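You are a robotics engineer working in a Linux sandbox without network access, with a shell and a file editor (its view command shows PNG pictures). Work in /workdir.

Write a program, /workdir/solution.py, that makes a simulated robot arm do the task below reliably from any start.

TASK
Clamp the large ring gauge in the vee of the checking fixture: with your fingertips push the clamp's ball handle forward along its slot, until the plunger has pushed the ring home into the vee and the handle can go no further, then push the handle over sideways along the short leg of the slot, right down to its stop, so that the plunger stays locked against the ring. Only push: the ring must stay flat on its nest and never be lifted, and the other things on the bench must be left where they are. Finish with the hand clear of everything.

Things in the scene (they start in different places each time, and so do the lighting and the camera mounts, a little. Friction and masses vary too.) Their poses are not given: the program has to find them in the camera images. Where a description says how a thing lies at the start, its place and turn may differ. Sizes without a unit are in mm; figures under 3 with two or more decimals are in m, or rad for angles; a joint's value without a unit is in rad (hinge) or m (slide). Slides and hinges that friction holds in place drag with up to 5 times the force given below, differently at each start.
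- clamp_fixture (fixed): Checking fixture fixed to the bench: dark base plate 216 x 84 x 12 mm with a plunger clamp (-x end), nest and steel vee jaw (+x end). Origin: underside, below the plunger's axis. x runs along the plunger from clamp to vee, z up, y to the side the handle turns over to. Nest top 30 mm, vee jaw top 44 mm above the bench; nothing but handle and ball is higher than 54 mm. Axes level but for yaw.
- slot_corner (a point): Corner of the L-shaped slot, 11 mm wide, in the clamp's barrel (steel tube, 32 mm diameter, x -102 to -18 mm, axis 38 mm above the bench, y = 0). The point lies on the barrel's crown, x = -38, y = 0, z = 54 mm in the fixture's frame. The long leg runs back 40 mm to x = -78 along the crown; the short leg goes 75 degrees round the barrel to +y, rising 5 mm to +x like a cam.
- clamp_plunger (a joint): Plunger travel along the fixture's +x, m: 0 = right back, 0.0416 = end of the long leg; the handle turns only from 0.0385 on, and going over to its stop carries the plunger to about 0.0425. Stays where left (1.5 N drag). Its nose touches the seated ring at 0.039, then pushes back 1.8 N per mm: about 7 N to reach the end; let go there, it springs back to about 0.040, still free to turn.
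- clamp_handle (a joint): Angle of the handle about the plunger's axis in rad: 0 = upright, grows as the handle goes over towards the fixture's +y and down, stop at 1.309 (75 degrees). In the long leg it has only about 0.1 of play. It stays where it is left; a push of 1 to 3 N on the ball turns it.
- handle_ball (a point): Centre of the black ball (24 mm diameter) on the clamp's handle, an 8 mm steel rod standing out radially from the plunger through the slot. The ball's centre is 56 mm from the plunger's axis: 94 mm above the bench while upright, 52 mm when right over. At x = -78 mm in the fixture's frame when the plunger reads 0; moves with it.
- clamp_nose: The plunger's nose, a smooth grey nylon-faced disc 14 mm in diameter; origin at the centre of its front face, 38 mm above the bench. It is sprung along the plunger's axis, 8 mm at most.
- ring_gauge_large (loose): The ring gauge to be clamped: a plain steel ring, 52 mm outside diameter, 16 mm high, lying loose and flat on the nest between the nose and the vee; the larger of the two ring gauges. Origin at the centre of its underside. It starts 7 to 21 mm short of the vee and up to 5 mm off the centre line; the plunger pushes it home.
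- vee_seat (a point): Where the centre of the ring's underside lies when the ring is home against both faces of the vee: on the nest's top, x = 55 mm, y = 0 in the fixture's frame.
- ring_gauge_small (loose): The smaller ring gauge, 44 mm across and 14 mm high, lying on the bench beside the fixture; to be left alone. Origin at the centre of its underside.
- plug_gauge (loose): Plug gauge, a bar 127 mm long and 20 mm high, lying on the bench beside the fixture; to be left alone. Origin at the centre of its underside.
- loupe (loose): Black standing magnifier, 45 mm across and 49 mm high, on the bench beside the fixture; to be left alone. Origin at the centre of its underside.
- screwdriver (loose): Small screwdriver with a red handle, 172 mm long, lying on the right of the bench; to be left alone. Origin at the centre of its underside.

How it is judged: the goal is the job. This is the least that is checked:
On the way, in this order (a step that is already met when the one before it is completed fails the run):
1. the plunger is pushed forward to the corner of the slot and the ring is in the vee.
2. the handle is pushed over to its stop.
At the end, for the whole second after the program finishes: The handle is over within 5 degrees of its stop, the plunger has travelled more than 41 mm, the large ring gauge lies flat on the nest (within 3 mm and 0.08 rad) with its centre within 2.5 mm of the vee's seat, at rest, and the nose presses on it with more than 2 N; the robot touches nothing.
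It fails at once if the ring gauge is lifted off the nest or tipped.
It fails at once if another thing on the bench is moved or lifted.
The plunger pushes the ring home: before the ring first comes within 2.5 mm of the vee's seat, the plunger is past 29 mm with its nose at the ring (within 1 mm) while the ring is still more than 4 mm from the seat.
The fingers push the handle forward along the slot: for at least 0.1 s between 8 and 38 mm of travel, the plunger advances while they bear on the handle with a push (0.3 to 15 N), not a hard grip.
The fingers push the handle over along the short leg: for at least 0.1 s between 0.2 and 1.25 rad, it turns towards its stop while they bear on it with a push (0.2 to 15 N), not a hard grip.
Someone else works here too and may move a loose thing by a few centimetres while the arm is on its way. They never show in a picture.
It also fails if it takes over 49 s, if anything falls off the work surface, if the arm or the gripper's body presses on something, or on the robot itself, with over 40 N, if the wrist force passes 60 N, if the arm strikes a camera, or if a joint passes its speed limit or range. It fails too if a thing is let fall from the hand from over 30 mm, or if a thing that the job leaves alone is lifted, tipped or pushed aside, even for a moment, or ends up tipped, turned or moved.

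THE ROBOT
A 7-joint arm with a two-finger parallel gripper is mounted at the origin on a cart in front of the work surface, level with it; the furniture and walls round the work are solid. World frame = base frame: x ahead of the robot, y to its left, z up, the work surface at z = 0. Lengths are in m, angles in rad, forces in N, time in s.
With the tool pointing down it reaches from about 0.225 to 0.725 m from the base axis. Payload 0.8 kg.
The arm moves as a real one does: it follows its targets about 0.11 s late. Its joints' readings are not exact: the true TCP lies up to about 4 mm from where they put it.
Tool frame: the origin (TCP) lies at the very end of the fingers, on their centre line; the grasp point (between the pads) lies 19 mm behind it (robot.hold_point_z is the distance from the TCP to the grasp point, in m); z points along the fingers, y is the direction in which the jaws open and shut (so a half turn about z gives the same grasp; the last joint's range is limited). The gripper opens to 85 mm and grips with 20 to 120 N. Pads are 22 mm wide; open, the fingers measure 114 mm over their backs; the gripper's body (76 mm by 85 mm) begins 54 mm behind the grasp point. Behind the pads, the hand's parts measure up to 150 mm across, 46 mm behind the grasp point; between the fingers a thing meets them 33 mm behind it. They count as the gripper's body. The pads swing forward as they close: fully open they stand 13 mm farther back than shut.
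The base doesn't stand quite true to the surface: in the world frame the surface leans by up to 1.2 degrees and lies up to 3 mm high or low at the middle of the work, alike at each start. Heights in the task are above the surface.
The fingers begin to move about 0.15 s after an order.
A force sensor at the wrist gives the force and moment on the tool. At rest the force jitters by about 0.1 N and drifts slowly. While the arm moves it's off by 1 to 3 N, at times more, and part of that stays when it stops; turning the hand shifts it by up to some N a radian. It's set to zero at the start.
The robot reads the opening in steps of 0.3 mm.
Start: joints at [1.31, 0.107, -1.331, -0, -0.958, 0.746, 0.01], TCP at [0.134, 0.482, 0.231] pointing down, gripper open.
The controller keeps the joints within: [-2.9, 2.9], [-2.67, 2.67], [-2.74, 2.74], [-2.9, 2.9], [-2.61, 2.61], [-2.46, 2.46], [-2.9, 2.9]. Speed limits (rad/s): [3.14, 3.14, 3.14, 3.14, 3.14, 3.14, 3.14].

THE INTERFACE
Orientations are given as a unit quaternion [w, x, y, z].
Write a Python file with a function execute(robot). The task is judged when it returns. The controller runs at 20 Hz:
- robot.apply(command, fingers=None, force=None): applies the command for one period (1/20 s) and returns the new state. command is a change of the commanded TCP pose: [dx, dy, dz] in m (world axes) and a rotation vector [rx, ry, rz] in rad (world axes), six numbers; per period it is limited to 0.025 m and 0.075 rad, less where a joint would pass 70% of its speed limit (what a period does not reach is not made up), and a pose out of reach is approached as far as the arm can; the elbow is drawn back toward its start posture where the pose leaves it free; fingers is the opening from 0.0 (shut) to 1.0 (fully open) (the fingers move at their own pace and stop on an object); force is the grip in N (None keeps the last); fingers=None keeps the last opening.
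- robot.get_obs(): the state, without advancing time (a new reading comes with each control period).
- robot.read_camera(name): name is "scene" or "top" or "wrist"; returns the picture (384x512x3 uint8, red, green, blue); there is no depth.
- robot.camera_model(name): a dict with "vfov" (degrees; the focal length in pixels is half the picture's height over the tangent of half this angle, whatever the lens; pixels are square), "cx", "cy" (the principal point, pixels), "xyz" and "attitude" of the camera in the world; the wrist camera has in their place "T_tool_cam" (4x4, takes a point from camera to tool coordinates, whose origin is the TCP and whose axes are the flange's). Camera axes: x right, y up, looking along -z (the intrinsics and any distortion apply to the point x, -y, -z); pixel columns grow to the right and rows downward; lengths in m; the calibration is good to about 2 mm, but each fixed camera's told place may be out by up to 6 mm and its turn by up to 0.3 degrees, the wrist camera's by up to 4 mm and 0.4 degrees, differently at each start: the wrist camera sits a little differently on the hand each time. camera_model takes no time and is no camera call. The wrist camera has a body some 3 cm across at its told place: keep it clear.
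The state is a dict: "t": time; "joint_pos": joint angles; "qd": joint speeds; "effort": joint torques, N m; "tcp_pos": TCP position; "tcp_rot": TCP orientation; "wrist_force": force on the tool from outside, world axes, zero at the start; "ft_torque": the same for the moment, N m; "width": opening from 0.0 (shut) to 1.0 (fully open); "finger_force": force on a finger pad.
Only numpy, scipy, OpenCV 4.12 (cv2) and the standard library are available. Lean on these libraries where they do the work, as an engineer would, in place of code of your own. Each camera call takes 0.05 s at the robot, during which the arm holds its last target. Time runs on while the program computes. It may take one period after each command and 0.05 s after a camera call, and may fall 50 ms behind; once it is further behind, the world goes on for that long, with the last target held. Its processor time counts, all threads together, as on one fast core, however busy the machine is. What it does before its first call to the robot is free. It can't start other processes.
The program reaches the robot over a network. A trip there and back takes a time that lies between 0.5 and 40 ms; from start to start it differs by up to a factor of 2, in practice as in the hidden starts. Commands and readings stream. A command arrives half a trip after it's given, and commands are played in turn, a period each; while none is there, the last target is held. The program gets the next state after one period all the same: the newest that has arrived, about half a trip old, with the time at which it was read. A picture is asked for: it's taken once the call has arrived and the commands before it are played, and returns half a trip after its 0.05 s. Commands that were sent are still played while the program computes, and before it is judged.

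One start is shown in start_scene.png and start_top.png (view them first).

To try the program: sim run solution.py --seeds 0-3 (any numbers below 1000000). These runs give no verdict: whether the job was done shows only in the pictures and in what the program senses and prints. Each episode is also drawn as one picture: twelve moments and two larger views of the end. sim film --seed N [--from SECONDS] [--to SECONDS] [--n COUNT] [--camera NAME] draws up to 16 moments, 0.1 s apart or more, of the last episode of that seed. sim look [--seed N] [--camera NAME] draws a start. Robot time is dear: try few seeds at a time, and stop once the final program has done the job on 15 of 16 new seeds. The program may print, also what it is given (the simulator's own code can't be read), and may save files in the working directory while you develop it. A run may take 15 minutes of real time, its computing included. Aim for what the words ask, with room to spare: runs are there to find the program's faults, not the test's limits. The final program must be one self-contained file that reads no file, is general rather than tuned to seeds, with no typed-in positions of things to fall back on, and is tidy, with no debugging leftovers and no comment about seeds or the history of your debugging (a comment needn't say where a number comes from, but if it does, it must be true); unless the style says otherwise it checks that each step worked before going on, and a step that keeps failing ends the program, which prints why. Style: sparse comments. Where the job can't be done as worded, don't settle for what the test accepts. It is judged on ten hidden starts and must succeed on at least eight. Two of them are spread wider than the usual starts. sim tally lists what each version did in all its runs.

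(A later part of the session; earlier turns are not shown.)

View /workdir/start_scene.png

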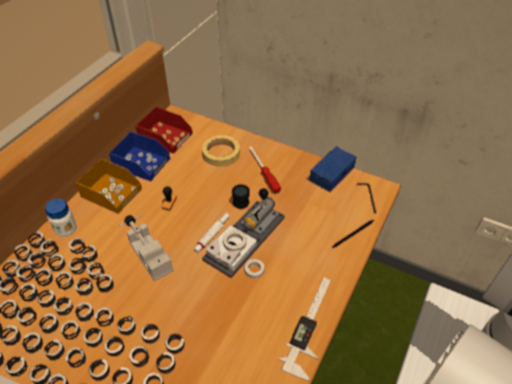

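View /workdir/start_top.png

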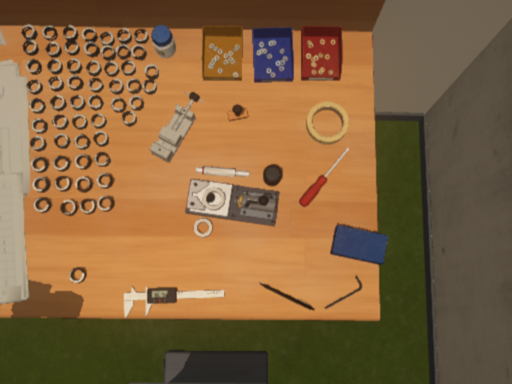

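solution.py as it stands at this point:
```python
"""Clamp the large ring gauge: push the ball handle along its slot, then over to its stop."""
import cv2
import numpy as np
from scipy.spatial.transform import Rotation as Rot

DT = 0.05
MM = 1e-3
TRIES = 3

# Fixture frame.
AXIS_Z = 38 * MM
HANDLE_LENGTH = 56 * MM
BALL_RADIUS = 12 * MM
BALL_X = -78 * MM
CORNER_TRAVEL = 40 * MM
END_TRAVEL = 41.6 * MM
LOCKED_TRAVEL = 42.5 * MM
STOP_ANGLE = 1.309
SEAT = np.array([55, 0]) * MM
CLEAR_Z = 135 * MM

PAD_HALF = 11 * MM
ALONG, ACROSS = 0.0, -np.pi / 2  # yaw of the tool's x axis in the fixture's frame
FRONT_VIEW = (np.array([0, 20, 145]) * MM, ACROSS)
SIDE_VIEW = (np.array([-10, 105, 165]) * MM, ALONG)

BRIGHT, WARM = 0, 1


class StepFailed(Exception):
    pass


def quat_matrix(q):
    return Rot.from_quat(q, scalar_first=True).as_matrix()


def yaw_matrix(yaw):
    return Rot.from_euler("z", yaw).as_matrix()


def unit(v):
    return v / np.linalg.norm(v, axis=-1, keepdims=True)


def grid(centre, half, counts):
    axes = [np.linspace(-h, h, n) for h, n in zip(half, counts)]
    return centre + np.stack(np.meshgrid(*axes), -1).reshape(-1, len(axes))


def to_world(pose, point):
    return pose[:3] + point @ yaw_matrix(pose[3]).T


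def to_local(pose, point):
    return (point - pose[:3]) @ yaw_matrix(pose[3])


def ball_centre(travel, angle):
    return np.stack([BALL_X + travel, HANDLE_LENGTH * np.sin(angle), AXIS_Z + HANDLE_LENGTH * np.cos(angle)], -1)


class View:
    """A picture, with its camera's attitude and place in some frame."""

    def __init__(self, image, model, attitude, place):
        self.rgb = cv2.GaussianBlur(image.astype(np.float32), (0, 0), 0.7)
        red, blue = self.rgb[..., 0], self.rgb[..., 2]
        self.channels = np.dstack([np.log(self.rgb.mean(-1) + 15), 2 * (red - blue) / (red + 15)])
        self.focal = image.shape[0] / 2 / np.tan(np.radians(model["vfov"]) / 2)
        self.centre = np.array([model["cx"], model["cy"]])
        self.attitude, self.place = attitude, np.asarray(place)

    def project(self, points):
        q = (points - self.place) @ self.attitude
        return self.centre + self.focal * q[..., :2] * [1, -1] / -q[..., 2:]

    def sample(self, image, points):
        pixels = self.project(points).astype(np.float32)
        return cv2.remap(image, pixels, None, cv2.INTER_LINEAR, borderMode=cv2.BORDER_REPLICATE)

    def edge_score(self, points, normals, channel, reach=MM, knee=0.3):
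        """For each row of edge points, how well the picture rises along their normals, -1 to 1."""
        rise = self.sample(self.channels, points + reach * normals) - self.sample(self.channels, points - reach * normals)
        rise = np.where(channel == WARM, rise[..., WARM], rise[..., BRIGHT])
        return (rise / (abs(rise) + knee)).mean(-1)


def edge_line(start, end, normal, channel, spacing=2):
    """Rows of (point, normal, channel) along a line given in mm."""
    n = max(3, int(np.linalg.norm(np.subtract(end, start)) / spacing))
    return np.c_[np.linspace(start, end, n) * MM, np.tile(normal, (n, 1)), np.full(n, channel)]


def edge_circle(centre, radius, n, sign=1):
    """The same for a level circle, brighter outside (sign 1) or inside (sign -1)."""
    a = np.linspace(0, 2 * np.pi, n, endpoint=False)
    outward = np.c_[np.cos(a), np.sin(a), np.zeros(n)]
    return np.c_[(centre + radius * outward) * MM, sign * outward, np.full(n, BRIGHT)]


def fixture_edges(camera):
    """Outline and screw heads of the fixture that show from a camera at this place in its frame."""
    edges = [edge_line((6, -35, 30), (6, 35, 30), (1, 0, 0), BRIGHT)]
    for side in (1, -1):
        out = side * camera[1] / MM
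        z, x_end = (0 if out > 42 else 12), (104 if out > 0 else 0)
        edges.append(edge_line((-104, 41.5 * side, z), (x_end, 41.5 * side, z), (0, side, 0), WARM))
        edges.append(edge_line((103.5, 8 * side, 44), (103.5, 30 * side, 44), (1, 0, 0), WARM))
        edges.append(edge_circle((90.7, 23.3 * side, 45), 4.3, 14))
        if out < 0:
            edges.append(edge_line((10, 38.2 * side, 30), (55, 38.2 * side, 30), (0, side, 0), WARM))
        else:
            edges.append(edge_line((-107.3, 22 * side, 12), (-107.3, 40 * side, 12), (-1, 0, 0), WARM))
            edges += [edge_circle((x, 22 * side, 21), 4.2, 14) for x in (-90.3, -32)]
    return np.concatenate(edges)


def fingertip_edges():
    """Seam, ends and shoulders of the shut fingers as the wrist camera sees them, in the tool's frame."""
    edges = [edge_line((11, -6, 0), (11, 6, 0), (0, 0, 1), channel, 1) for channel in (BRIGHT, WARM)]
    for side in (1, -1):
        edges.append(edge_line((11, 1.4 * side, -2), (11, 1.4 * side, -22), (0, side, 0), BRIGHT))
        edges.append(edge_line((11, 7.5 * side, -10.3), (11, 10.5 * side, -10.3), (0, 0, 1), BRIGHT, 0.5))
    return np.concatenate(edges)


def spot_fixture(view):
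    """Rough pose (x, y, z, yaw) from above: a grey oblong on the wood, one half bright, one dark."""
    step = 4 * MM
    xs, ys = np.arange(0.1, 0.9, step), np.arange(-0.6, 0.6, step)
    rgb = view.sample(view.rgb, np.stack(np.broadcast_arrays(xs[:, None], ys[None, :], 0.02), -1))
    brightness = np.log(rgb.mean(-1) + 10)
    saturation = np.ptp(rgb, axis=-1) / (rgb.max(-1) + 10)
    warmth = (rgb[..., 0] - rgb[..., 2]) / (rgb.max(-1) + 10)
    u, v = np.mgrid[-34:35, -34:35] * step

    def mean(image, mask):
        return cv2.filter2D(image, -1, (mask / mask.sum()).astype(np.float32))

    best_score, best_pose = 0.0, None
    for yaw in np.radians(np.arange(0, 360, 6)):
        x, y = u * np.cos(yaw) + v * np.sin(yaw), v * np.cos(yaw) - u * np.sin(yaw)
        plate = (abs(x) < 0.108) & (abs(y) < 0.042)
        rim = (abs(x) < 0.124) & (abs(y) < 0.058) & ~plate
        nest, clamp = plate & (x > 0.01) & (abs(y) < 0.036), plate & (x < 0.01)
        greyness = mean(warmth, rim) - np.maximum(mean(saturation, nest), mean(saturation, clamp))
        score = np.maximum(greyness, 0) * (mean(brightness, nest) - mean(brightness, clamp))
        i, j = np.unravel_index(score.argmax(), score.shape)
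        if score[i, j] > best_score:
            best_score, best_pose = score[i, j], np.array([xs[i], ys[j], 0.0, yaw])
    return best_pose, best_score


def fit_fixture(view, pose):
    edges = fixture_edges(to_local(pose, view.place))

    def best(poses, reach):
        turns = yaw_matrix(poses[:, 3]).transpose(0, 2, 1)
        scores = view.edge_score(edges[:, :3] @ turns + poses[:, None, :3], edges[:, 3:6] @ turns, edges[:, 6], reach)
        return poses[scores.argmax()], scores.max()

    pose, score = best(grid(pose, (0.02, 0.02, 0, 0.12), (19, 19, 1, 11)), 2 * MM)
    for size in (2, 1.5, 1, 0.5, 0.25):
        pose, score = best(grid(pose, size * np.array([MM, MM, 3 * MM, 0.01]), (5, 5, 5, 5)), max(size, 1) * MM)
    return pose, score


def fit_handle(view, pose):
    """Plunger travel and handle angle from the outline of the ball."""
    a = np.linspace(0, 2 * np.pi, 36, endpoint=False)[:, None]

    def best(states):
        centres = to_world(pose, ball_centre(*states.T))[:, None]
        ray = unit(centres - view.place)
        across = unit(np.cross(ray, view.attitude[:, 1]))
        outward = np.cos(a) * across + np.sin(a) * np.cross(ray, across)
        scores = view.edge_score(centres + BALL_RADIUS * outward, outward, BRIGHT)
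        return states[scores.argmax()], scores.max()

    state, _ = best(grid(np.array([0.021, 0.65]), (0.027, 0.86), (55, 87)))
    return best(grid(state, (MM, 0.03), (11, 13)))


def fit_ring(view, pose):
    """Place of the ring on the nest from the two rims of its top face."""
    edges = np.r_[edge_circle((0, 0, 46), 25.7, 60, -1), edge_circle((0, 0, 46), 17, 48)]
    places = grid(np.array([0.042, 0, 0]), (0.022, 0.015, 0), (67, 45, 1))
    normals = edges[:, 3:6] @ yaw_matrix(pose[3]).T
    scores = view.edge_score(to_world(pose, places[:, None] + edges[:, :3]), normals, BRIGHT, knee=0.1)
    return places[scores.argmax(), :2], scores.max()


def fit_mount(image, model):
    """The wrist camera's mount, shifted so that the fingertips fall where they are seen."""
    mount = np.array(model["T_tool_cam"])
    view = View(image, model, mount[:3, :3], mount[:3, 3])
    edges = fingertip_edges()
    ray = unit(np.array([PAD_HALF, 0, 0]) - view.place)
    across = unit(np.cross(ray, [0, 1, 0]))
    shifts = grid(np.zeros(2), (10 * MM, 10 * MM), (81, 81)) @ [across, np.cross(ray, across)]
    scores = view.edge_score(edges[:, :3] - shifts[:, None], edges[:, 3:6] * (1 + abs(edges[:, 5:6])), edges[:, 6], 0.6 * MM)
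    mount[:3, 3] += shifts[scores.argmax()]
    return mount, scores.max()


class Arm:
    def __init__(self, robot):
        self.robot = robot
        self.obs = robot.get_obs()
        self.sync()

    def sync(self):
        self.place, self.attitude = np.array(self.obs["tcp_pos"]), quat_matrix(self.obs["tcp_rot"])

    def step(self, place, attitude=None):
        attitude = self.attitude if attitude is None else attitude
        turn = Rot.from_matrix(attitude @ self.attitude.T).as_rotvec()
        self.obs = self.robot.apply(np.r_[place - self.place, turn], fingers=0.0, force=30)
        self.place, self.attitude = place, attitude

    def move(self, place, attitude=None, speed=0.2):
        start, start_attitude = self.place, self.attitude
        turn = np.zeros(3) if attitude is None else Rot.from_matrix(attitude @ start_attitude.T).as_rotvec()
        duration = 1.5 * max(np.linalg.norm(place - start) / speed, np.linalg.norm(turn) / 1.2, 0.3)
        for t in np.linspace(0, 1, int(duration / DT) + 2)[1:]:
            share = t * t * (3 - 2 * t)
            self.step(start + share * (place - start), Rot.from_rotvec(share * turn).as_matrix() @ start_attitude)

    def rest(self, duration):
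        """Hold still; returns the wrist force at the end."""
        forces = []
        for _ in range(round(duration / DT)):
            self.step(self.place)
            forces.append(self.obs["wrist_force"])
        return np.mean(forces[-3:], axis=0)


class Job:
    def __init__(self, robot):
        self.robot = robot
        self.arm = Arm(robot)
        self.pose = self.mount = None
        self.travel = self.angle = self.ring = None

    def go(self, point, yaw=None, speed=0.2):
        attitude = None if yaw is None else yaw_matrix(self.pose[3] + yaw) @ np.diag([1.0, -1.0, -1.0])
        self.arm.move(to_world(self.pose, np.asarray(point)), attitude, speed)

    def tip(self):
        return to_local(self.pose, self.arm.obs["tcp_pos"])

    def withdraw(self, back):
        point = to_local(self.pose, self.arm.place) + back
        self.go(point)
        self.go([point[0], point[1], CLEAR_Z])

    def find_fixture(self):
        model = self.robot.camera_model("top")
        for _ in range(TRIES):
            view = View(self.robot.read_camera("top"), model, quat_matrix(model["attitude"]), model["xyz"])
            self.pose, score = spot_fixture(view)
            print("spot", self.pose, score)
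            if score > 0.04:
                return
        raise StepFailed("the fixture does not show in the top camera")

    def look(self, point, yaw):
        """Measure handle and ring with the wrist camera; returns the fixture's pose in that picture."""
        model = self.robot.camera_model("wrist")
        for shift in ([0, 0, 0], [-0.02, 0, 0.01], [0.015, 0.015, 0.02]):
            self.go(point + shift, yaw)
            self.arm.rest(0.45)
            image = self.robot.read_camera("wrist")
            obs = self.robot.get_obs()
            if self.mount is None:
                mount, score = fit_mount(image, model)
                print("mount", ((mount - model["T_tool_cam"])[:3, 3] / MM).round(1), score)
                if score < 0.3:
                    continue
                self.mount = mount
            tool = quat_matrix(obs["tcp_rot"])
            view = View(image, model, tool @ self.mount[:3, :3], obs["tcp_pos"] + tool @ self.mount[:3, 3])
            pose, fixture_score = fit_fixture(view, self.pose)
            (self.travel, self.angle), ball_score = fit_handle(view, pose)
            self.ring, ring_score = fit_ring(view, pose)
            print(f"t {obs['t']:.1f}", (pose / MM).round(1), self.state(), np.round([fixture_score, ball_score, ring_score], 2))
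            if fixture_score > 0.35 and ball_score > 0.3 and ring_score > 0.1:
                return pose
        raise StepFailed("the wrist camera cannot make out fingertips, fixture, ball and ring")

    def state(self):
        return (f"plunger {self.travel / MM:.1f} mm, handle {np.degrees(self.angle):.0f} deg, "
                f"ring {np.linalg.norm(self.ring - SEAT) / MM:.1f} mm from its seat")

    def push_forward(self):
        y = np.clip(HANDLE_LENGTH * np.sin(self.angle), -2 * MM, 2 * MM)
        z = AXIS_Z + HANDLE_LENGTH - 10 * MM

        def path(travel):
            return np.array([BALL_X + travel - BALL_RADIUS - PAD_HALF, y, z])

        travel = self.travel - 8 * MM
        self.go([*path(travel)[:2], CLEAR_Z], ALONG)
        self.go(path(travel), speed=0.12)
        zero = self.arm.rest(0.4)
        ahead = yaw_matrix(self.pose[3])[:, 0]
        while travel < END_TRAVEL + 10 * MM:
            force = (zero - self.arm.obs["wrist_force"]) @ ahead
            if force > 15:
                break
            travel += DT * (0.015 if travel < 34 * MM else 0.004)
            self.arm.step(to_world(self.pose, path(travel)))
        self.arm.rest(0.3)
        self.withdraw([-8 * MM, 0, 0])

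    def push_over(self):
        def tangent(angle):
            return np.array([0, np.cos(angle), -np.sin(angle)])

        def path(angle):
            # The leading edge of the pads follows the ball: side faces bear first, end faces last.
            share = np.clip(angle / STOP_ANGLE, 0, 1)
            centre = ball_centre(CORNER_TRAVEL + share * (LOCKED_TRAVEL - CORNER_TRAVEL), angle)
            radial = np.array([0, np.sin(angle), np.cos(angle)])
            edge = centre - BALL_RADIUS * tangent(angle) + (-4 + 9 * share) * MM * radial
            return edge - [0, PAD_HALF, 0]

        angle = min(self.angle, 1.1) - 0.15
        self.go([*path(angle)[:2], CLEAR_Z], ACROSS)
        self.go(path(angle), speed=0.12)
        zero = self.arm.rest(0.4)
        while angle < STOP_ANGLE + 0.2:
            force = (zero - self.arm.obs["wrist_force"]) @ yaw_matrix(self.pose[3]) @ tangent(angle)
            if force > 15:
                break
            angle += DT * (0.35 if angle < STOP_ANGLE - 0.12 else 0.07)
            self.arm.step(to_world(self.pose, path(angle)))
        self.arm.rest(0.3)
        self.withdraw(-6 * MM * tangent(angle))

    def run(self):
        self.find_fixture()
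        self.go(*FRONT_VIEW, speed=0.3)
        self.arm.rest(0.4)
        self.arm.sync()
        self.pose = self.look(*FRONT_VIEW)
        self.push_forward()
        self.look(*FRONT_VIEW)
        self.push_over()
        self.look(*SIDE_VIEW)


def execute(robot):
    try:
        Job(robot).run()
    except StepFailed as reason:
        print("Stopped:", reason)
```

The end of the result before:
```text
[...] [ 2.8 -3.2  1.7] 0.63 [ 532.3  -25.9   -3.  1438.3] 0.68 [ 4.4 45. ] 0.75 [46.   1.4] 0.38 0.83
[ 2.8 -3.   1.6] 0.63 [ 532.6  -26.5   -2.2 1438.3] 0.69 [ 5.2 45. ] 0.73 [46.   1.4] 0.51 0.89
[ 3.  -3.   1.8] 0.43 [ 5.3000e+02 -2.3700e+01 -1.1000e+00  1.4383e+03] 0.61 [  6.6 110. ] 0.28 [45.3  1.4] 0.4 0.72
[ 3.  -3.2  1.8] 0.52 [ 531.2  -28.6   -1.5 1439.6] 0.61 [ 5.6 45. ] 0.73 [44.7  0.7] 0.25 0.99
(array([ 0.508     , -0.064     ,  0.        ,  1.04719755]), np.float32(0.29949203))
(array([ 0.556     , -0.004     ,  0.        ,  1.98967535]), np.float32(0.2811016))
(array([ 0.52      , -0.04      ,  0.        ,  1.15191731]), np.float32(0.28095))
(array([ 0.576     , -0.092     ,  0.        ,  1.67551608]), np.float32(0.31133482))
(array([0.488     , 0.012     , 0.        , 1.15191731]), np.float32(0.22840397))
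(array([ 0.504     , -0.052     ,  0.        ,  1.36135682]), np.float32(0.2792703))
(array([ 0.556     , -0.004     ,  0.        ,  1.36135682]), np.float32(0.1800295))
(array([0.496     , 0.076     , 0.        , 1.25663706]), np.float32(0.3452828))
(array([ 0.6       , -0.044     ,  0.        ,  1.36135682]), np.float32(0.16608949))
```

```bash
cd /workdir; cat > plot.py <<'E'
import pickle,sys,glob,os,numpy as np,cv2
from solution import *
def load(n): return sorted(glob.glob('data/r_*'),key=os.path.getmtime)[-n:]
if __name__=='__main__':
    D=pickle.load(open(load(int(sys.argv[1]))[0],'rb')); p=D['pose']; F=yaw_matrix(p[3])
    for i,(c,o,pl) in enumerate(D['log']):
        t=to_local(p,o['tcp_pos'])*1e3
        if t[2]<104 and i%2==0: print(f"{o['t']:.2f}",t.round(1),((pl+c[:3]-o['tcp_pos'])@F*1e3).round(1),(o['wrist_force']@F).round(1),round(o['finger_force'],1))
E
cat solution.py wrap.py > dev.py; sim run dev.py --seeds 0; python3 plot.py 1
```

```text
seed 0: ran (33.32 s, 2.15 s of it while the program computed)
  peaks (forces smoothed over 0.04 s; joint_speed as a share of its limit): {'wrist_N': 16.44, 'joint_speed': 0.42}
  printed:
    spot [ 0.508      -0.064       0.          1.04719755] 0.29965863
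    mount [ 3.9 -3.   2.2] 0.6705313
    t 5.4 [ 508.5  -66.2   -5.2 1079.9] plunger 3.0 mm, handle 2 deg, ring 11.7 mm from its seat [0.66 0.7  0.32]
    t 19.9 [ 508.5  -66.3   -4.5 1079.9] plunger 39.6 mm, handle 2 deg, ring 0.3 mm from its seat [0.62 0.69 0.48]
    t 31.6 [ 507.6  -66.2   -4.5 1077.4] plunger 40.8 mm, handle 72 deg, ring 1.0 mm from its seat [0.58 0.53 0.46]
    r_508_-66_23440
seed 0 drawn, picture: /workdir/pics/film_4_0.png
1 run
8.58 [-106.2    2.3   96.6] [ 0.2 -0.3 -9.4] [ 0.1 -0.2 -1.2] 0.0
8.68 [-106.4    2.6   87.8] [ 0.4 -0.6 -3.8] [-0.4 -0.5 -1.1] 0.0
8.78 [-106.4    2.7   83.7] [ 0.4 -0.7  0.3] [ 0.5 -0.7 -0.6] 0.0
8.88 [-106.2    1.5   84.1] [ 0.2  0.5 -0.1] [ 0.1 -0.  -0.1] 0.0
8.98 [-106.3    1.7   83.8] [0.3 0.3 0.2] [-0.4  0.   0.2] 0.0
9.08 [-106.2    1.3   84. ] [ 0.2  0.7 -0. ] [-0.6  0.   0.4] 0.0
9.18 [-106.3    1.6   83.8] [1.8 0.4 0.2] [-0.1 -0.1 -0. ] 0.0
9.28 [-105.7    1.4   84. ] [2.7 0.6 0. ] [-0.2 -0.4  0.3] 0.0
9.38 [-104.     1.8   83.8] [2.5 0.2 0.2] [ 0.1 -0.2  0. ] 0.0
9.48 [-102.4    2.    83.6] [2.4 0.  0.4] [-0.2 -0.2  0.2] 0.0
9.58 [-100.8    2.6   83.1] [ 2.3 -0.6  0.9] [-0.  -0.1 -0.1] 0.0
9.68 [-99.2   2.3  83.4] [ 2.2 -0.3  0.6] [-0.3 -0.5  0.2] 0.0
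9.78 [-97.8   1.9  83.7] [2.3 0.1 0.3] [-1.2 -0.2 -0.1] 0.5
9.88 [-97.5   1.9  83.7] [3.5 0.1 0.3] [-3.8 -0.5  0.3] 1.7
9.98 [-97.1   1.9  83.7] [4.6 0.1 0.3] [-5.5  0.   0.3] 2.5
10.08 [-95.2   2.   83.7] [4.2 0.  0.3] [-4.5 -0.3  0.2] 2.5
10.18 [-93.7   2.   83.7] [4.2 0.  0.3] [-4.7 -0.2  0.1] 2.5
10.28 [-92.1   2.   83.7] [4.1 0.  0.3] [-5.5 -0.5  0.1] 2.5
10.38 [-90.6   2.   83.7] [4.1 0.  0.3] [-5.1 -0.3  0.1] 2.5
10.48 [-89.1   2.   83.7] [4.1 0.  0.3] [-4.8 -0.6  0.2] 2.5
10.58 [-87.6   2.   83.7] [ 4.1 -0.   0.3] [-5.2 -0.4  0.5] 2.5
10.68 [-86.1   2.   83.7] [ 4.1 -0.   0.3] [-5.  -0.9  0.8] 2.5
10.78 [-84.6   2.   83.7] [ 4.1 -0.   0.3] [-5.7 -0.1  0.4] 2.5
10.88 [-83.1   2.   83.7] [ 4.1 -0.   0.3] [-5.1 -0.3  0.6] 2.5
10.98 [-81.7   2.   83.7] [ 4.2 -0.   0.3] [-5.1 -0.6  0. ] 2.5
11.08 [-80.2   2.1  83.6] [ 4.2 -0.1  0.4] [-5.4 -0.5 -0.4] 2.5
11.18 [-78.7   2.1  83.6] [ 4.2 -0.1  0.4] [-5.1  0.  -0.4] 2.5
11.28 [-77.2   2.1  83.6] [ 4.2 -0.1  0.4] [-5.4  0.   0.1] 2.5
11.38 [-75.7   2.1  83.6] [ 4.2 -0.1  0.4] [-5.4 -0.2  0.1] 2.5
11.48 [-74.2   2.1  83.6] [ 4.2 -0.1  0.4] [-5.1 -0.3 -0.5] 2.5
11.58 [-72.9   2.1  83.6] [ 4.4 -0.1  0.4] [-5.3 -0.3 -0.1] 2.7
11.68 [-71.4   2.1  83.6] [ 4.4 -0.1  0.4] [-5.8 -0.7  0.7] 2.7
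11.78 [-69.9   2.1  83.6] [ 3.3 -0.1  0.4] [-5.5 -0.9  0.4] 2.7
11.88 [-69.2   2.2  83.6] [ 3.  -0.2  0.4] [-5.5 -0.6 -0. ] 2.7
11.98 [-68.8   2.2  83.6] [ 3.  -0.2  0.4] [-5.2 -0.9  0.2] 2.7
12.08 [-68.5   2.2  83.6] [ 3.1 -0.2  0.4] [-5.3 -0.7  0.1] 2.7
12.18 [-68.1   2.2  83.6] [ 3.1 -0.2  0.4] [-5.2 -0.7  0.2] 2.7
12.28 [-67.7   2.2  83.6] [ 3.1 -0.2  0.4] [-5.2 -0.4  0.1] 2.7
12.38 [-67.3   2.2  83.6] [ 3.1 -0.2  0.4] [-5.2 -0.2  0.3] 2.7
12.48 [-67.    2.2  83.6] [ 3.2 -0.2  0.4] [-5.5 -0.3  0.5] 2.8
12.58 [-66.7   2.2  83.6] [ 3.3 -0.2  0.4] [-5.4 -0.5  0.3] 2.9
12.68 [-66.3   2.2  83.6] [ 3.3 -0.2  0.4] [-5.7 -0.5  0.2] 2.9
12.78 [-65.9   2.2  83.6] [ 3.3 -0.2  0.4] [-5.5 -0.3  0.5] 2.9
12.88 [-65.5   2.2  83.6] [ 3.3 -0.2  0.4] [-5.5 -0.4  0.4] 2.9
12.98 [-65.1   2.2  83.6] [ 3.3 -0.2  0.4] [-5.8 -0.7  0.5] 2.8
13.08 [-64.7   2.2  83.6] [ 3.3 -0.2  0.4] [-5.4 -0.9  0.6] 2.8
13.18 [-64.3   2.2  83.6] [ 3.3 -0.2  0.4] [-5.5 -0.5  0.5] 2.8
13.28 [-63.9   2.2  83.6] [ 3.3 -0.2  0.4] [-5.9 -0.6  0.2] 2.8
13.38 [-63.5   2.2  83.6] [ 3.3 -0.2  0.4] [-5.8 -0.5  0.3] 2.8
13.48 [-63.1   2.2  83.5] [ 3.3 -0.2  0.5] [-5.8  0.   0.4] 2.8
13.58 [-62.7   2.2  83.5] [ 3.3 -0.2  0.5] [-5.9 -0.3  0.5] 2.9
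13.68 [-62.5   2.2  83.6] [ 3.5 -0.2  0.4] [-6.2 -0.6  0.5] 3.1
13.78 [-62.3   2.2  83.6] [ 3.7 -0.2  0.4] [-6.5 -0.6  0.6] 3.2
13.88 [-62.1   2.2  83.6] [ 3.9 -0.2  0.4] [-7.  -0.5  0.5] 3.4
13.98 [-61.9   2.2  83.6] [ 4.1 -0.2  0.4] [-7.2 -0.3  1. ] 3.6
14.08 [-61.7   2.2  83.6] [ 4.3 -0.2  0.4] [-7.2 -0.4  0.9] 3.6
14.18 [-61.5   2.2  83.6] [ 4.5 -0.2  0.4] [-7.5 -0.4  0.9] 3.8
14.28 [-61.4   2.3  83.6] [ 4.8 -0.3  0.4] [-7.9 -0.4  0.9] 4.0
14.38 [-61.3   2.3  83.6] [ 5.1 -0.3  0.4] [-8.4 -0.6  0.9] 4.2
14.48 [-61.3   2.3  83.6] [ 5.5 -0.3  0.4] [-8.7 -0.5  1.1] 4.4
14.58 [-61.2   2.3  83.6] [ 5.8 -0.3  0.4] [-9.1 -0.6  1. ] 4.6
14.68 [-61.2   2.3  83.6] [ 6.2 -0.3  0.4] [-9.5 -0.6  1.1] 4.8
14.78 [-61.1   2.3  83.6] [ 6.5 -0.3  0.4] [-10.   -0.6   1.3] 5.0
14.88 [-61.1   2.3  83.6] [ 6.9 -0.3  0.4] [-10.6  -0.7   1.2] 5.2
14.98 [-61.    2.3  83.6] [ 7.2 -0.3  0.4] [-10.8  -0.6   1.3] 5.4
15.08 [-61.    2.3  83.6] [ 7.6 -0.3  0.4] [-11.1  -0.6   1.5] 5.6
15.18 [-60.9   2.3  83.6] [ 7.9 -0.3  0.4] [-11.6  -0.6   1.6] 5.8
15.28 [-60.9   2.3  83.6] [ 8.3 -0.3  0.4] [-12.1  -0.8   1.7] 6.0
15.38 [-60.9   2.3  83.7] [ 8.7 -0.3  0.3] [-12.7  -0.8   1.7] 6.2
15.48 [-60.8   2.3  83.7] [ 9.  -0.3  0.3] [-13.1  -0.7   1.9] 6.4
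15.58 [-60.8   2.3  83.7] [ 9.4 -0.3  0.3] [-13.6  -1.    1.9] 6.6
15.68 [-60.8   2.3  83.7] [ 9.8 -0.3  0.3] [-13.7  -1.2   1.9] 6.8
15.78 [-60.7   2.3  83.7] [10.1 -0.3  0.3] [-14.   -1.1   2.1] 7.1
15.88 [-60.7   2.3  83.7] [10.5 -0.3  0.3] [-14.5  -1.1   2.1] 7.3
15.98 [-60.6   2.3  83.7] [10.8 -0.3  0.3] [-14.8  -1.    2.2] 7.5
16.08 [-60.6   2.3  83.7] [11.2 -0.3  0.3] [-15.3  -1.1   2.3] 7.7
16.18 [-60.6   2.3  83.7] [11.4 -0.3  0.3] [-15.8  -1.    2.4] 7.9
16.28 [-60.6   2.3  83.7] [11.4 -0.3  0.3] [-15.9  -0.9   2.4] 8.0
16.38 [-60.6   2.3  83.7] [11.4 -0.3  0.3] [-16.   -0.9   2.6] 8.0
16.48 [-60.6   2.3  83.7] [11.1 -0.3  0.3] [-16.   -1.    2.5] 8.0
16.58 [-60.6   2.3  83.7] [ 9.3 -0.3  0.3] [-15.9  -0.9   2.6] 8.0
16.68 [-60.7   2.3  83.7] [ 6.8 -0.3  0.3] [-14.   -0.1   2.4] 7.0
16.78 [-60.9   2.2  83.7] [ 4.7 -0.2  0.3] [-10.6   0.3   0.9] 5.3
16.88 [-61.1   2.2  83.6] [ 3.9 -0.2  0.4] [-8.2 -0.2  0.8] 4.1
16.98 [-61.1   2.2  83.6] [ 3.9 -0.2  6.8] [-7.2 -0.1 -0.5] 3.6
17.08 [-61.1   2.9  84.8] [ 3.9 -0.9 20.5] [-6.6 -3.3 -6.6] 3.1
17.18 [-61.    6.2  96.8] [ 3.8 -4.2 24.9] [-5.3  1.7 -5.9] 2.6
21.26 [-38.9 -28.8 101.8] [  0.9  -0.1 -10.1] [-1.  -3.1  0.2] 0.0
21.36 [-38.8 -28.6  92.6] [ 0.8 -0.3 -4.3] [-1.3 -1.7  0.6] 0.0
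21.46 [-38.9 -28.3  88. ] [ 0.9 -0.6  0.3] [-1.2 -1.3 -0.9] 0.0
21.56 [-38.4 -29.4  88.4] [ 0.4  0.5 -0.1] [-1.2 -1.4 -0.4] 0.0
21.66 [-38.3 -29.3  88.1] [0.3 0.4 0.2] [-1.  -1.4 -0.7] 0.0
21.76 [-38.2 -29.5  88.3] [0.2 0.6 0. ] [-0.6 -1.9  0.2] 0.0
21.86 [-38.2 -29.4  88.2] [0.2 2.3 0.7] [-1.2 -2.2  0.3] 0.0
21.96 [-38.3 -28.   87.9] [0.3 2.7 1.5] [-0.7 -1.7 -0.2] 0.0
22.06 [-38.2 -26.4  89. ] [0.2 2.8 0.9] [-1.4 -1.9  0.2] 0.0
22.16 [-38.2 -24.4  89.7] [0.2 2.7 0.8] [-1.3 -1.4 -0.5] 0.0
22.26 [-38.2 -22.4  90.3] [0.3 2.6 0.8] [-1.5 -1.6  0.2] 0.0
22.36 [-38.1 -20.6  91. ] [0.3 2.6 0.6] [-0.9 -1.5 -0.1] 0.0
22.46 [-38.  -20.1  91.4] [0.3 4.  0.6] [-1.2 -3.5 -2. ] 1.0
22.56 [-38.  -18.7  91.8] [0.3 4.6 0.6] [-1.7 -4.8 -2.6] 1.4
22.66 [-38.  -16.   92.2] [0.4 3.9 0.5] [-1.7 -4.4 -2.9] 1.4
22.76 [-38.  -13.6  92.4] [0.5 3.4 0.5] [-1.8 -4.6 -3.1] 1.5
22.86 [-38.  -11.4  92.7] [0.5 3.2 0.4] [-1.1 -5.2 -3.8] 1.5
22.96 [-37.9  -9.4  93. ] [0.5 3.2 0.2] [-2.  -4.6 -3.9] 1.6
23.06 [-37.9  -7.3  93.1] [0.5 3.1 0.1] [-2.8 -5.1 -3.1] 1.7
23.16 [-37.8  -5.3  93.2] [ 0.5  3.1 -0.1] [-2.1 -4.9 -3.9] 1.7
23.26 [-37.7  -3.3  93.3] [ 0.5  3.1 -0.2] [-2.4 -5.1 -3.1] 1.7
23.36 [-37.6  -1.3  93.3] [ 0.5  3.2 -0.5] [-2.1 -5.6 -3.1] 1.7
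23.46 [-37.5   0.7  93.2] [ 0.4  3.2 -0.6] [-2.5 -5.6 -2.6] 1.6
23.56 [-37.5   2.8  93. ] [ 0.4  3.1 -0.7] [-2.2 -6.2 -2.4] 1.6
23.66 [-37.4   4.8  92.6] [ 0.4  3.1 -0.8] [-3.2 -5.4 -2.5] 1.5
23.76 [-37.3   6.9  92.2] [ 0.4  3.  -0.9] [-2.5 -5.5 -1.7] 1.5
23.86 [-37.2   8.9  91.7] [ 0.4  3.  -1. ] [-2.3 -6.  -1.8] 1.5
23.96 [-37.   11.1  91.3] [ 0.2  2.8 -1.2] [-2.4 -6.1 -1.5] 1.4
24.06 [-37.   13.   90.5] [ 0.3  2.9 -1.1] [-2.6 -5.5 -2. ] 1.4
24.16 [-37.   14.9  89.7] [ 0.4  2.9 -1. ] [-2.7 -5.9 -1. ] 1.4
24.26 [-36.9  17.   88.9] [ 0.3  2.8 -1.1] [-2.4 -6.5 -1. ] 1.4
24.36 [-36.8  18.9  88.1] [ 0.3  2.8 -1.3] [-3.  -5.6 -0.5] 1.3
24.46 [-36.7  20.8  87.1] [ 0.3  2.7 -1.3] [-3.3 -5.4 -0.5] 1.3
24.56 [-36.6  22.7  86.1] [ 0.2  2.6 -1.4] [-2.4 -5.5  0.2] 1.3
24.66 [-36.5  24.5  85.1] [ 0.2  2.7 -1.5] [-2.2 -5.3  0. ] 1.3
24.76 [-36.5  26.   83.9] [ 0.3  2.9 -1.6] [-3.1 -5.6 -0.7] 1.4
24.86 [-36.4  27.7  82.8] [ 0.2  2.9 -1.7] [-2.4 -6.5 -0.4] 1.5
24.96 [-36.3  29.3  81.5] [ 0.3  3.  -1.8] [-2.4 -6.2 -0.3] 1.5
25.06 [-36.3  30.9  80.2] [ 0.3  3.1 -1.9] [-2.6 -7.2 -0.4] 1.7
25.16 [-36.2  32.3  78.8] [ 0.3  3.2 -2. ] [-3.2 -7.3  0.2] 2.0
25.26 [-36.1  33.7  77.6] [ 0.2  3.4 -2.3] [-3.4 -7.3  0.5] 2.0
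25.36 [-36.   35.1  76.1] [ 0.1  3.5 -2.5] [-2.8 -7.3  0.1] 1.7
25.46 [-35.8  36.7  74.6] [ 0.   3.3 -2.6] [-2.3 -7.1  0.2] 1.5
25.56 [-35.6  38.4  73. ] [-0.1  2.4 -2.1] [-2.2 -7.4  0.5] 1.4
25.66 [-35.5  39.9  71.8] [-0.2  1.2 -1.1] [-1.8 -6.   0.9] 2.0
25.76 [-35.4  41.   71.2] [-0.3  0.4 -0.9] [-1.5 -5.7  2.1] 1.3
25.86 [-35.4  42.   70.5] [-0.3 -0.4 -0.6] [-1.2 -5.6  1.3] 1.1
25.96 [-35.4  42.8  69.9] [-0.2 -0.8 -0.3] [-1.3 -5.4  1.7] 1.1
26.06 [-35.4  43.   69.4] [-0.2 -0.8 -0.2] [-1.3 -4.7  1.9] 1.1
26.16 [-35.4  43.2  69. ] [-0.2 -0.8 -0.1] [-1.3 -4.8  1.2] 1.0
26.26 [-35.4  43.4  68.6] [-0.2 -0.7 -0.1] [-1.4 -4.   2.2] 1.5
26.36 [-35.4  43.4  68.4] [-0.2 -0.4 -0.3] [-1.4 -3.9  2.2] 1.3
26.46 [-35.4  43.3  68.3] [-0.1 -0.1 -0.5] [-1.2 -3.6  3.1] 1.7
26.56 [-35.5  43.3  68.2] [-0.1  0.1 -0.8] [-1.  -3.2  4.4] 2.3
26.66 [-35.5  43.3  68. ] [-0.1  0.4 -1. ] [-0.9 -2.8  6.2] 3.1
26.76 [-35.5  43.4  67.9] [-0.1  0.6 -1.3] [-1.4 -3.   6.7] 3.5
26.86 [-35.4  43.4  67.9] [-0.1  0.9 -1.6] [-1.5 -2.7  7.6] 3.9
26.96 [-35.4  43.4  67.8] [-0.1  1.1 -1.9] [-1.5 -2.9  8.1] 3.9
27.06 [-35.4  43.4  67.7] [-0.1  1.3 -2.2] [-1.4 -3.   8.3] 4.0
27.16 [-35.4  43.4  67.6] [-0.1  1.5 -2.5] [-1.6 -2.9  9. ] 4.3
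27.26 [-35.4  43.4  67.5] [-0.1  1.7 -2.8] [-1.4 -2.8 10.7] 5.4
27.36 [-35.4  43.5  67.5] [-0.1  1.8 -3.1] [-1.5 -2.7 11.5] 5.7
27.46 [-35.4  43.5  67.4] [-0.1  2.  -3.4] [-1.6 -2.7 11.7] 5.4
27.56 [-35.4  43.5  67.3] [-0.1  2.2 -3.7] [-1.7 -2.5 13.1] 6.2
27.66 [-35.4  43.5  67.2] [-0.1  2.3 -4. ] [-1.6 -2.3 14.5] 6.9
27.76 [-35.4  43.5  67.1] [-0.1  2.5 -4.3] [-1.7 -2.1 14.3] 6.5
27.86 [-35.3  43.5  67. ] [-0.2  2.6 -4.5] [-2.1 -2.  16.3] 7.7
27.96 [-35.3  43.5  67. ] [-0.2  2.6 -4.4] [-2.1 -1.9 16.3] 7.6
28.06 [-35.3  43.5  67. ] [-0.2  2.6 -4.4] [-2.  -2.  15.8] 7.1
28.16 [-35.3  43.5  67. ] [-0.2  2.5 -4.2] [-1.9 -1.9 16.7] 7.8
28.26 [-35.3  43.5  67. ] [-0.2  2.2 -2.9] [-2.  -1.7 16.1] 7.6
28.36 [-35.3  43.5  67.1] [-0.2  1.8 -1.1] [-1.8 -2.1 14.2] 6.5
28.46 [-35.3  43.5  67.4] [-0.2  1.5  0.3] [-1.8 -2.8 10.7] 5.2
28.56 [-35.3  43.5  67.8] [-0.2  1.3  0.7] [-1.7 -3.8  6.9] 3.6
28.66 [-35.3  43.6  68. ] [-0.2  1.3  7.3] [-1.2 -4.8  4. ] 2.2
28.76 [-36.9  49.2  70.9] [ 1.4 -4.4 21. ] [-2.  -0.6 -1.1] 0.0
28.86 [-37.4  50.2  84.8] [ 1.9 -5.4 26.8] [-2.7 -1.4 -0.8] 0.0
```

View /workdir/pics/film_4_0.png

```bash
cd /workdir; python3 - <<'E'
s=open('solution.py').read()
i=s.index('class Arm:')
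s=s[:i]+'''class Arm:
    """Keeps track of the commanded pose; the fingers stay shut throughout."""

    def __init__(self, robot):
        self.robot = robot
        self.obs = robot.get_obs()
        self.sync()

    def sync(self):
        self.place, self.attitude = np.array(self.obs["tcp_pos"]), quat_matrix(self.obs["tcp_rot"])

    def step(self, place, attitude=None):
        attitude = self.attitude if attitude is None else attitude
        turn = Rot.from_matrix(attitude @ self.attitude.T).as_rotvec()
        self.obs = self.robot.apply(np.r_[place - self.place, turn], fingers=0.0, force=30)
        self.place, self.attitude = place, attitude

    def move(self, place, attitude=None, speed=0.2, guarded=True):
        start, start_attitude = self.place, self.attitude
        turn = np.zeros(3) if attitude is None else Rot.from_matrix(attitude @ start_attitude.T).as_rotvec()
        duration = 1.5 * max(np.linalg.norm(place - start) / speed, np.linalg.norm(turn) / 1.3, 0.25)
        for t in np.linspace(0, 1, int(duration / DT) + 2)[1:]:
            share = t * t * (3 - 2 * t)
            self.step(start + share * (place - start), Rot.from_rotvec(share * turn).as_matrix() @ start_attitude)
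            if guarded and np.linalg.norm(self.obs["wrist_force"]) > BUMP_FORCE:
                self.move(start, start_attitude, guarded=False)
                raise StepFailed("the hand ran into something")

    def rest(self, duration):
        """Hold still; returns the wrist force at the end."""
        forces = []
        for _ in range(round(duration / DT)):
            self.step(self.place)
            forces.append(self.obs["wrist_force"])
        return np.mean(forces[-3:], axis=0)


class Job:
    def __init__(self, robot):
        self.robot = robot
        self.arm = Arm(robot)
        self.pose = self.mount = None
        self.travel = self.angle = self.ring = None

    def go(self, point, yaw=None, **options):
        attitude = None if yaw is None else yaw_matrix(self.pose[3] + yaw) @ np.diag([1.0, -1.0, -1.0])
        self.arm.move(to_world(self.pose, np.asarray(point)), attitude, **options)

    def tip(self):
        return to_local(self.pose, self.arm.obs["tcp_pos"])

    def find_fixture(self):
        model = self.robot.camera_model("top")
        for _ in range(TRIES):
            view = View(self.robot.read_camera("top"), model, quat_matrix(model["attitude"]), model["xyz"])
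            self.pose, score = spot_fixture(view)
            print("spot", self.pose, score) #D
            if score > 0.04:
                return
        raise StepFailed("the fixture does not show in the top camera")

    def look(self, point, yaw):
        """Measure handle and ring with the wrist camera; returns the fixture's pose in that picture."""
        model = self.robot.camera_model("wrist")
        for shift in ([0, 0, 0], [-0.02, 0, 0.01], [0.015, 0.015, 0.02]):
            self.go(point + shift, yaw)
            self.arm.rest(0.45)
            image = self.robot.read_camera("wrist")
            obs = self.robot.get_obs()
            if self.mount is None:
                mount, score = fit_mount(image, model)
                print("mount", ((mount - model["T_tool_cam"])[:3, 3] / MM).round(1), score) #D
                if score < 0.35:
                    continue
                self.mount = mount
            tool = quat_matrix(obs["tcp_rot"])
            view = View(image, model, tool @ self.mount[:3, :3], obs["tcp_pos"] + tool @ self.mount[:3, 3])
            pose, fixture_score = fit_fixture(view, self.pose)
            (self.travel, self.angle), ball_score = fit_handle(view, pose)
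            self.ring, ring_score = fit_ring(view, pose)
            print(f"t {obs['t']:.1f}", (pose / MM).round(1), self.state(), (self.ring / MM).round(1), np.round([fixture_score, ball_score, ring_score], 2)) #D
            if fixture_score > 0.35 and ball_score > 0.3 and ring_score > 0.1:
                return pose
        raise StepFailed("the wrist camera cannot make out the fingertips, fixture, ball and ring")

    def ring_offset(self):
        return np.linalg.norm(self.ring - SEAT)

    def state(self):
        return (f"plunger {self.travel / MM:.1f} mm, handle {np.degrees(self.angle):.0f} deg, "
                f"ring {self.ring_offset() / MM:.1f} mm from its seat")

    def push(self, path, yaw, start, end, fast, slow):
        """Push the ball from `start` to a hard stop near `end`, then back off; True if the stop was felt.

        path(s) gives the fingertip's place and the direction of the push after s metres of the ball's way.
        """
        s = start - 8 * MM
        self.go([*path(s)[0][:2], CLEAR_Z], yaw)
        self.go(path(s)[0], speed=0.12)
        zero = self.arm.rest(0.4)
        if np.linalg.norm(self.tip() - path(s)[0]) > 4 * MM:
            self.go([*self.tip()[:2], CLEAR_Z])
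            raise StepFailed("the arm cannot reach the handle")

        end_point, end_direction = path(end)
        history, stopped = [], False
        while s < end + 25 * MM:
            force = (zero - self.arm.obs["wrist_force"]) @ yaw_matrix(self.pose[3]) @ path(s)[1]
            past_end = (self.tip() - end_point) @ end_direction
            history.append((past_end, force))
            # At a stop the force climbs while the fingertips stand; the nose's spring is much softer.
            rise = force - min(f for p, f in history if p > past_end - 0.8 * MM)
            stopped = abs(past_end) < STOP_WINDOW and force > STOP_FORCE and rise > 4
            if stopped or force > JAM_FORCE or past_end > STOP_WINDOW:
                break
            s += DT * (fast if s < end - 5 * MM else slow)
            self.arm.step(to_world(self.pose, path(s)[0]))
        print(f"push {stopped} t {self.arm.obs['t']:.1f} past {past_end / MM:.1f} F {force:.1f} lead {(s - end) / MM:.1f} med {np.median([f for p, f in history if -0.03 < p < -0.008] or 0):.1f}") #D

        # The arm gives under load, so back off from where the fingertips are, not from their target.
        back = self.tip() - 10 * MM * path(min(s, end))[1]
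        self.go(back, speed=0.05, guarded=False)
        self.arm.rest(0.15)
        self.go([*back[:2], CLEAR_Z])
        return stopped

    def push_forward(self):
        y = np.clip(HANDLE_LENGTH * np.sin(self.angle), -2 * MM, 2 * MM)
        z = AXIS_Z + HANDLE_LENGTH - 10 * MM

        def path(travel):
            return np.array([BALL_X + travel - BALL_RADIUS - PAD_HALF, y, z]), np.array([1.0, 0, 0])

        for _ in range(TRIES):
            stopped = self.push(path, ALONG, self.travel, END_TRAVEL, 0.018, 0.007)
            self.look(*FRONT_VIEW)
            if stopped and self.travel > 38 * MM and self.ring_offset() < SEAT_TOLERANCE:
                return
        raise StepFailed(f"the plunger does not push the ring home ({self.state()})")

    def push_over(self):
        def path(arc):
            # The pads' leading edge follows the ball round: their sides bear first, their ends last.
            angle = arc / HANDLE_LENGTH
            share = np.clip(angle / STOP_ANGLE, 0, 1)
            centre = ball_centre(CORNER_TRAVEL + share * (LOCKED_TRAVEL - CORNER_TRAVEL), angle)
            radial = np.array([0, np.sin(angle), np.cos(angle)])
            tangent = np.array([0, np.cos(angle), -np.sin(angle)])
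            edge = centre - BALL_RADIUS * tangent + (9 * share - 4) * MM * radial
            return edge - [0, PAD_HALF, 0], tangent

        for _ in range(TRIES):
            start = min(self.angle, STOP_ANGLE) * HANDLE_LENGTH
            stopped = self.push(path, ACROSS, start, STOP_ANGLE * HANDLE_LENGTH, 0.02, 0.005)
            self.look(*SIDE_VIEW)
            locked = self.angle > STOP_ANGLE - np.radians(5) and self.travel > 40 * MM
            if stopped and locked and self.ring_offset() < SEAT_TOLERANCE:
                return
        raise StepFailed(f"the handle does not lock at its stop ({self.state()})")

    def run(self):
        self.find_fixture()
        # The first readings differ from the controller's target; they agree once the arm has moved.
        self.go(*FRONT_VIEW, speed=0.3)
        self.arm.rest(0.4)
        self.arm.sync()
        self.pose = self.look(*FRONT_VIEW)
        if abs(self.ring[1]) > 14 * MM:
            raise StepFailed("the ring does not lie in front of the plunger")
        self.push_forward()
        self.push_over()
        print("Clamped:", self.state())


def execute(robot):
    try:
        Job(robot).run()
    except StepFailed as reason:
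        print("Stopped:", reason)
'''
s=s.replace('''BRIGHT, WARM = 0, 1''','''STOP_FORCE = 10.0
JAM_FORCE = 20.0
BUMP_FORCE = 20.0
STOP_WINDOW = 6 * MM
SEAT_TOLERANCE = 2.5 * MM

BRIGHT, WARM = 0, 1''')
open('solution.py','w').write(s)
E
cat solution.py wrap.py > dev.py; sim run dev.py --seeds 1,4,6
```

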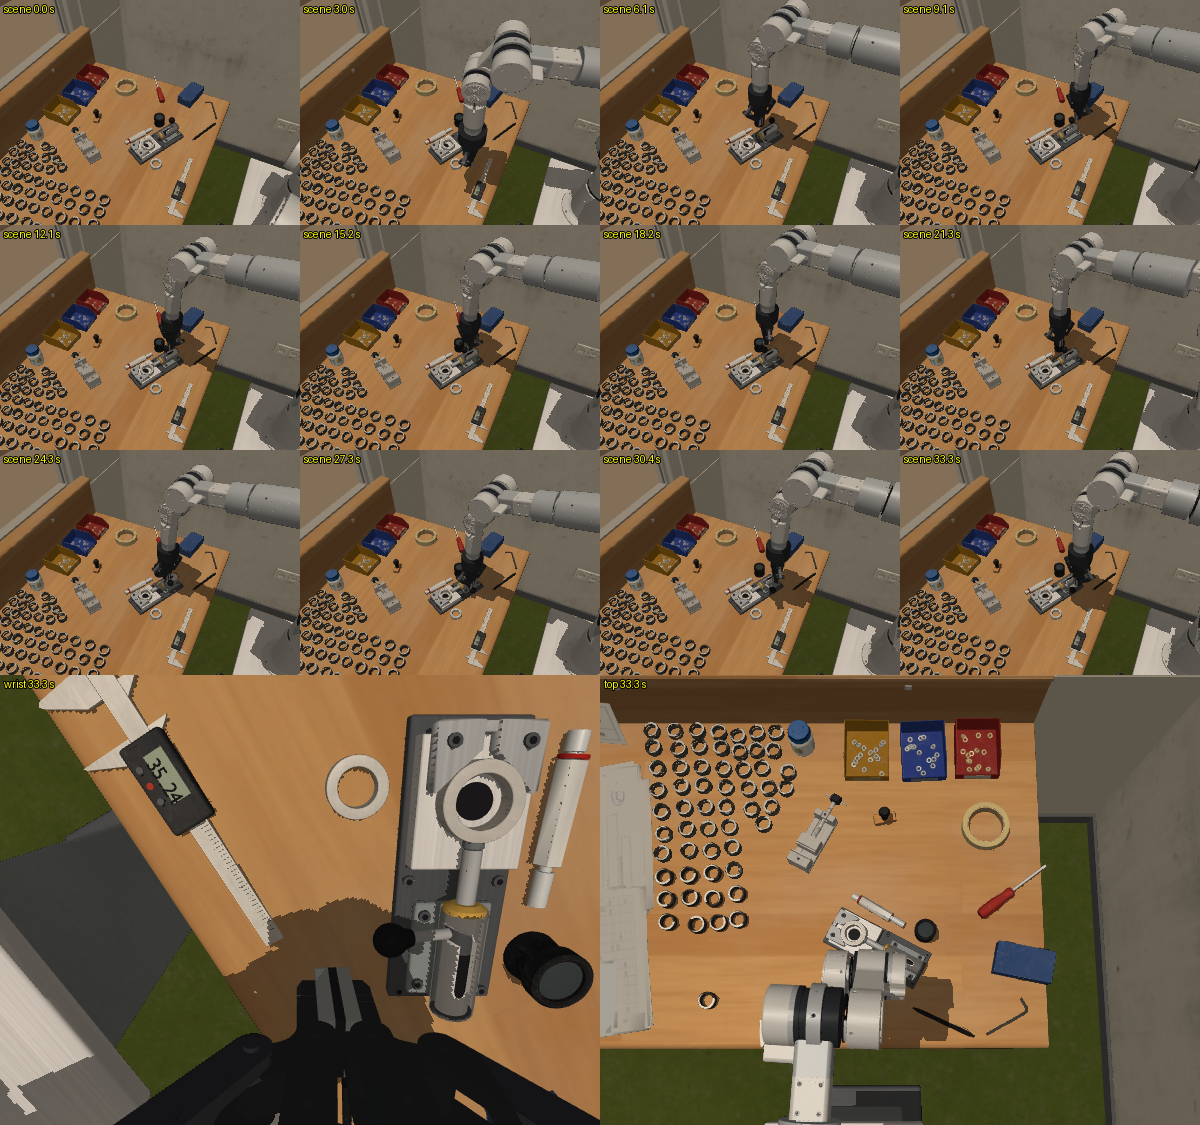

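```text
seed 1: ran (45.46 s, 3.04 s of it while the program computed)
  peaks (forces smoothed over 0.04 s; joint_speed as a share of its limit): {'wrist_N': 15.4, 'joint_speed': 0.45}
  printed:
    spot [ 0.524      -0.02        0.          1.98967535] 0.28566295
    mount [3.4 1.  1.7] 0.6552106
    t 5.3 [ 532.5  -24.4   -5.6 2011.2] plunger 6.2 mm, handle 3 deg, ring 18.4 mm from its seat [36.7 -1.4] [0.61 0.65 0.46]
    push True t 13.5 past -0.3 F 14.2 lead 11.8 med 7.7
    t 17.1 [ 532.3  -24.3   -6.  2012.4] plunger 39.0 mm, handle 3 deg, ring 0.3 mm from its seat [54.7  0. ] [0.57 0.66 0.47]
    push True t 23.8 past -2.6 F 10.2 lead 0.3 med 2.4
    t 27.2 [ 532.3  -25.2   -4.9 2011.2] plunger 39.8 mm, handle 73 deg, ring 1.0 mm from its seat [54.  0.] [0.51 0.53 0.6 ]
    push True t 32.1 past -2.4 F 10.1 lead 1.6 med 0.0
    t 35.5 [ 532.1  -25.3   -4.5 2009.9] plunger 40.0 mm, handle 73 deg, ring 1.0 mm from its seat [54.  0.] [0.51 0.53 0.6 ]
    push True t 40.4 past -2.4 F 10.5 lead 1.6 med 0.3
    t 43.8 [ 532.4  -25.3   -4.9 2011.2] plunger 39.8 mm, handle 73 deg, ring 1.0 mm from its seat [54.  0.] [0.51 0.52 0.6 ]
    Stopped: the handle does not lock at its stop (plunger 39.8 mm, handle 73 deg, ring 1.0 mm from its seat)
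    r_532_-24_23627
seed 4: ran (43.12 s, 2.9 s of it while the program computed)
  peaks (forces smoothed over 0.04 s; joint_speed as a share of its limit): {'wrist_N': 12.47, 'joint_speed': 0.46}
  printed:
    spot [ 0.5        -0.004       0.          1.15191731] 0.24564895
    mount [-0.  -1.5  0.1] 0.5828973
    t 4.9 [ 509.1   -6.3   -7.5 1145.7] plunger 1.8 mm, handle 3 deg, ring 15.1 mm from its seat [40.  -1.4] [0.66 0.69 0.28]
    push True t 12.3 past -0.8 F 11.8 lead 6.3 med 5.8
    t 15.8 [ 509.1   -6.2   -7.9 1145.7] plunger 39.4 mm, handle 3 deg, ring 0.3 mm from its seat [54.7  0. ] [0.62 0.67 0.48]
    push True t 22.0 past -4.9 F 10.4 lead -1.3 med 2.9
    t 25.4 [ 510.3   -7.8   -7.1 1145.7] plunger 40.0 mm, handle 74 deg, ring 1.2 mm from its seat [54.   0.7] [0.56 0.52 0.52]
    push True t 30.0 past -4.8 F 10.0 lead -0.6 med 0.3
    t 33.5 [ 510.3   -7.7   -7.1 1145.7] plunger 39.8 mm, handle 74 deg, ring 1.0 mm from its seat [54.  0.] [0.56 0.54 0.52]
    push True t 38.0 past -4.8 F 10.1 lead -0.5 med 0.1
    t 41.4 [ 510.3   -7.8   -7.1 1145.7] plunger 40.0 mm, handle 74 deg, ring 1.0 mm from its seat [54.  0.] [0.56 0.52 0.52]
    Stopped: the handle does not lock at its stop (plunger 40.0 mm, handle 74 deg, ring 1.0 mm from its seat)
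    r_509_-6_23628
seed 6: ran (46.22 s, 2.85 s of it while the program computed)
  peaks (forces smoothed over 0.04 s; joint_speed as a share of its limit): {'wrist_N': 14.8, 'joint_speed': 0.46}
  printed:
    spot [ 0.524      -0.028       0.          1.46607657] 0.18786004
    mount [ 2.8 -3.   1.6] 0.63873386
    t 5.3 [ 532.   -26.2   -3.4 1437.1] plunger 4.6 mm, handle 2 deg, ring 9.0 mm from its seat [46.   0.7] [0.68 0.76 0.39]
    push True t 13.0 past -0.7 F 14.9 lead 10.9 med 7.7
    t 16.6 [ 532.   -26.2   -3.4 1438.3] plunger 39.4 mm, handle 3 deg, ring 0.3 mm from its seat [54.7  0. ] [0.64 0.72 0.49]
    push True t 23.7 past -0.3 F 10.7 lead 2.7 med 1.2
    t 27.1 [ 531.5  -25.7   -3.  1435.8] plunger 39.8 mm, handle 74 deg, ring 1.2 mm from its seat [54.   0.7] [0.59 0.61 0.57]
    push True t 32.4 past -0.1 F 10.9 lead 3.5 med 0.1
    t 35.8 [ 531.4  -25.7   -3.  1435.8] plunger 39.6 mm, handle 74 deg, ring 1.2 mm from its seat [54.   0.7] [0.58 0.63 0.57]
    push True t 41.0 past -0.2 F 10.1 lead 3.2 med 0.0
    t 44.4 [ 531.4  -25.7   -2.6 1435.8] plunger 39.8 mm, handle 74 deg, ring 1.2 mm from its seat [54.   0.7] [0.59 0.6  0.57]
    Stopped: the handle does not lock at its stop (plunger 39.8 mm, handle 74 deg, ring 1.2 mm from its seat)
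    r_532_-26_23634
seed 1 drawn, picture: /workdir/pics/film_7_1.png
seed 4 drawn, picture: /workdir/pics/film_7_4.png
seed 6 drawn, picture: /workdir/pics/film_7_6.png
3 run
```

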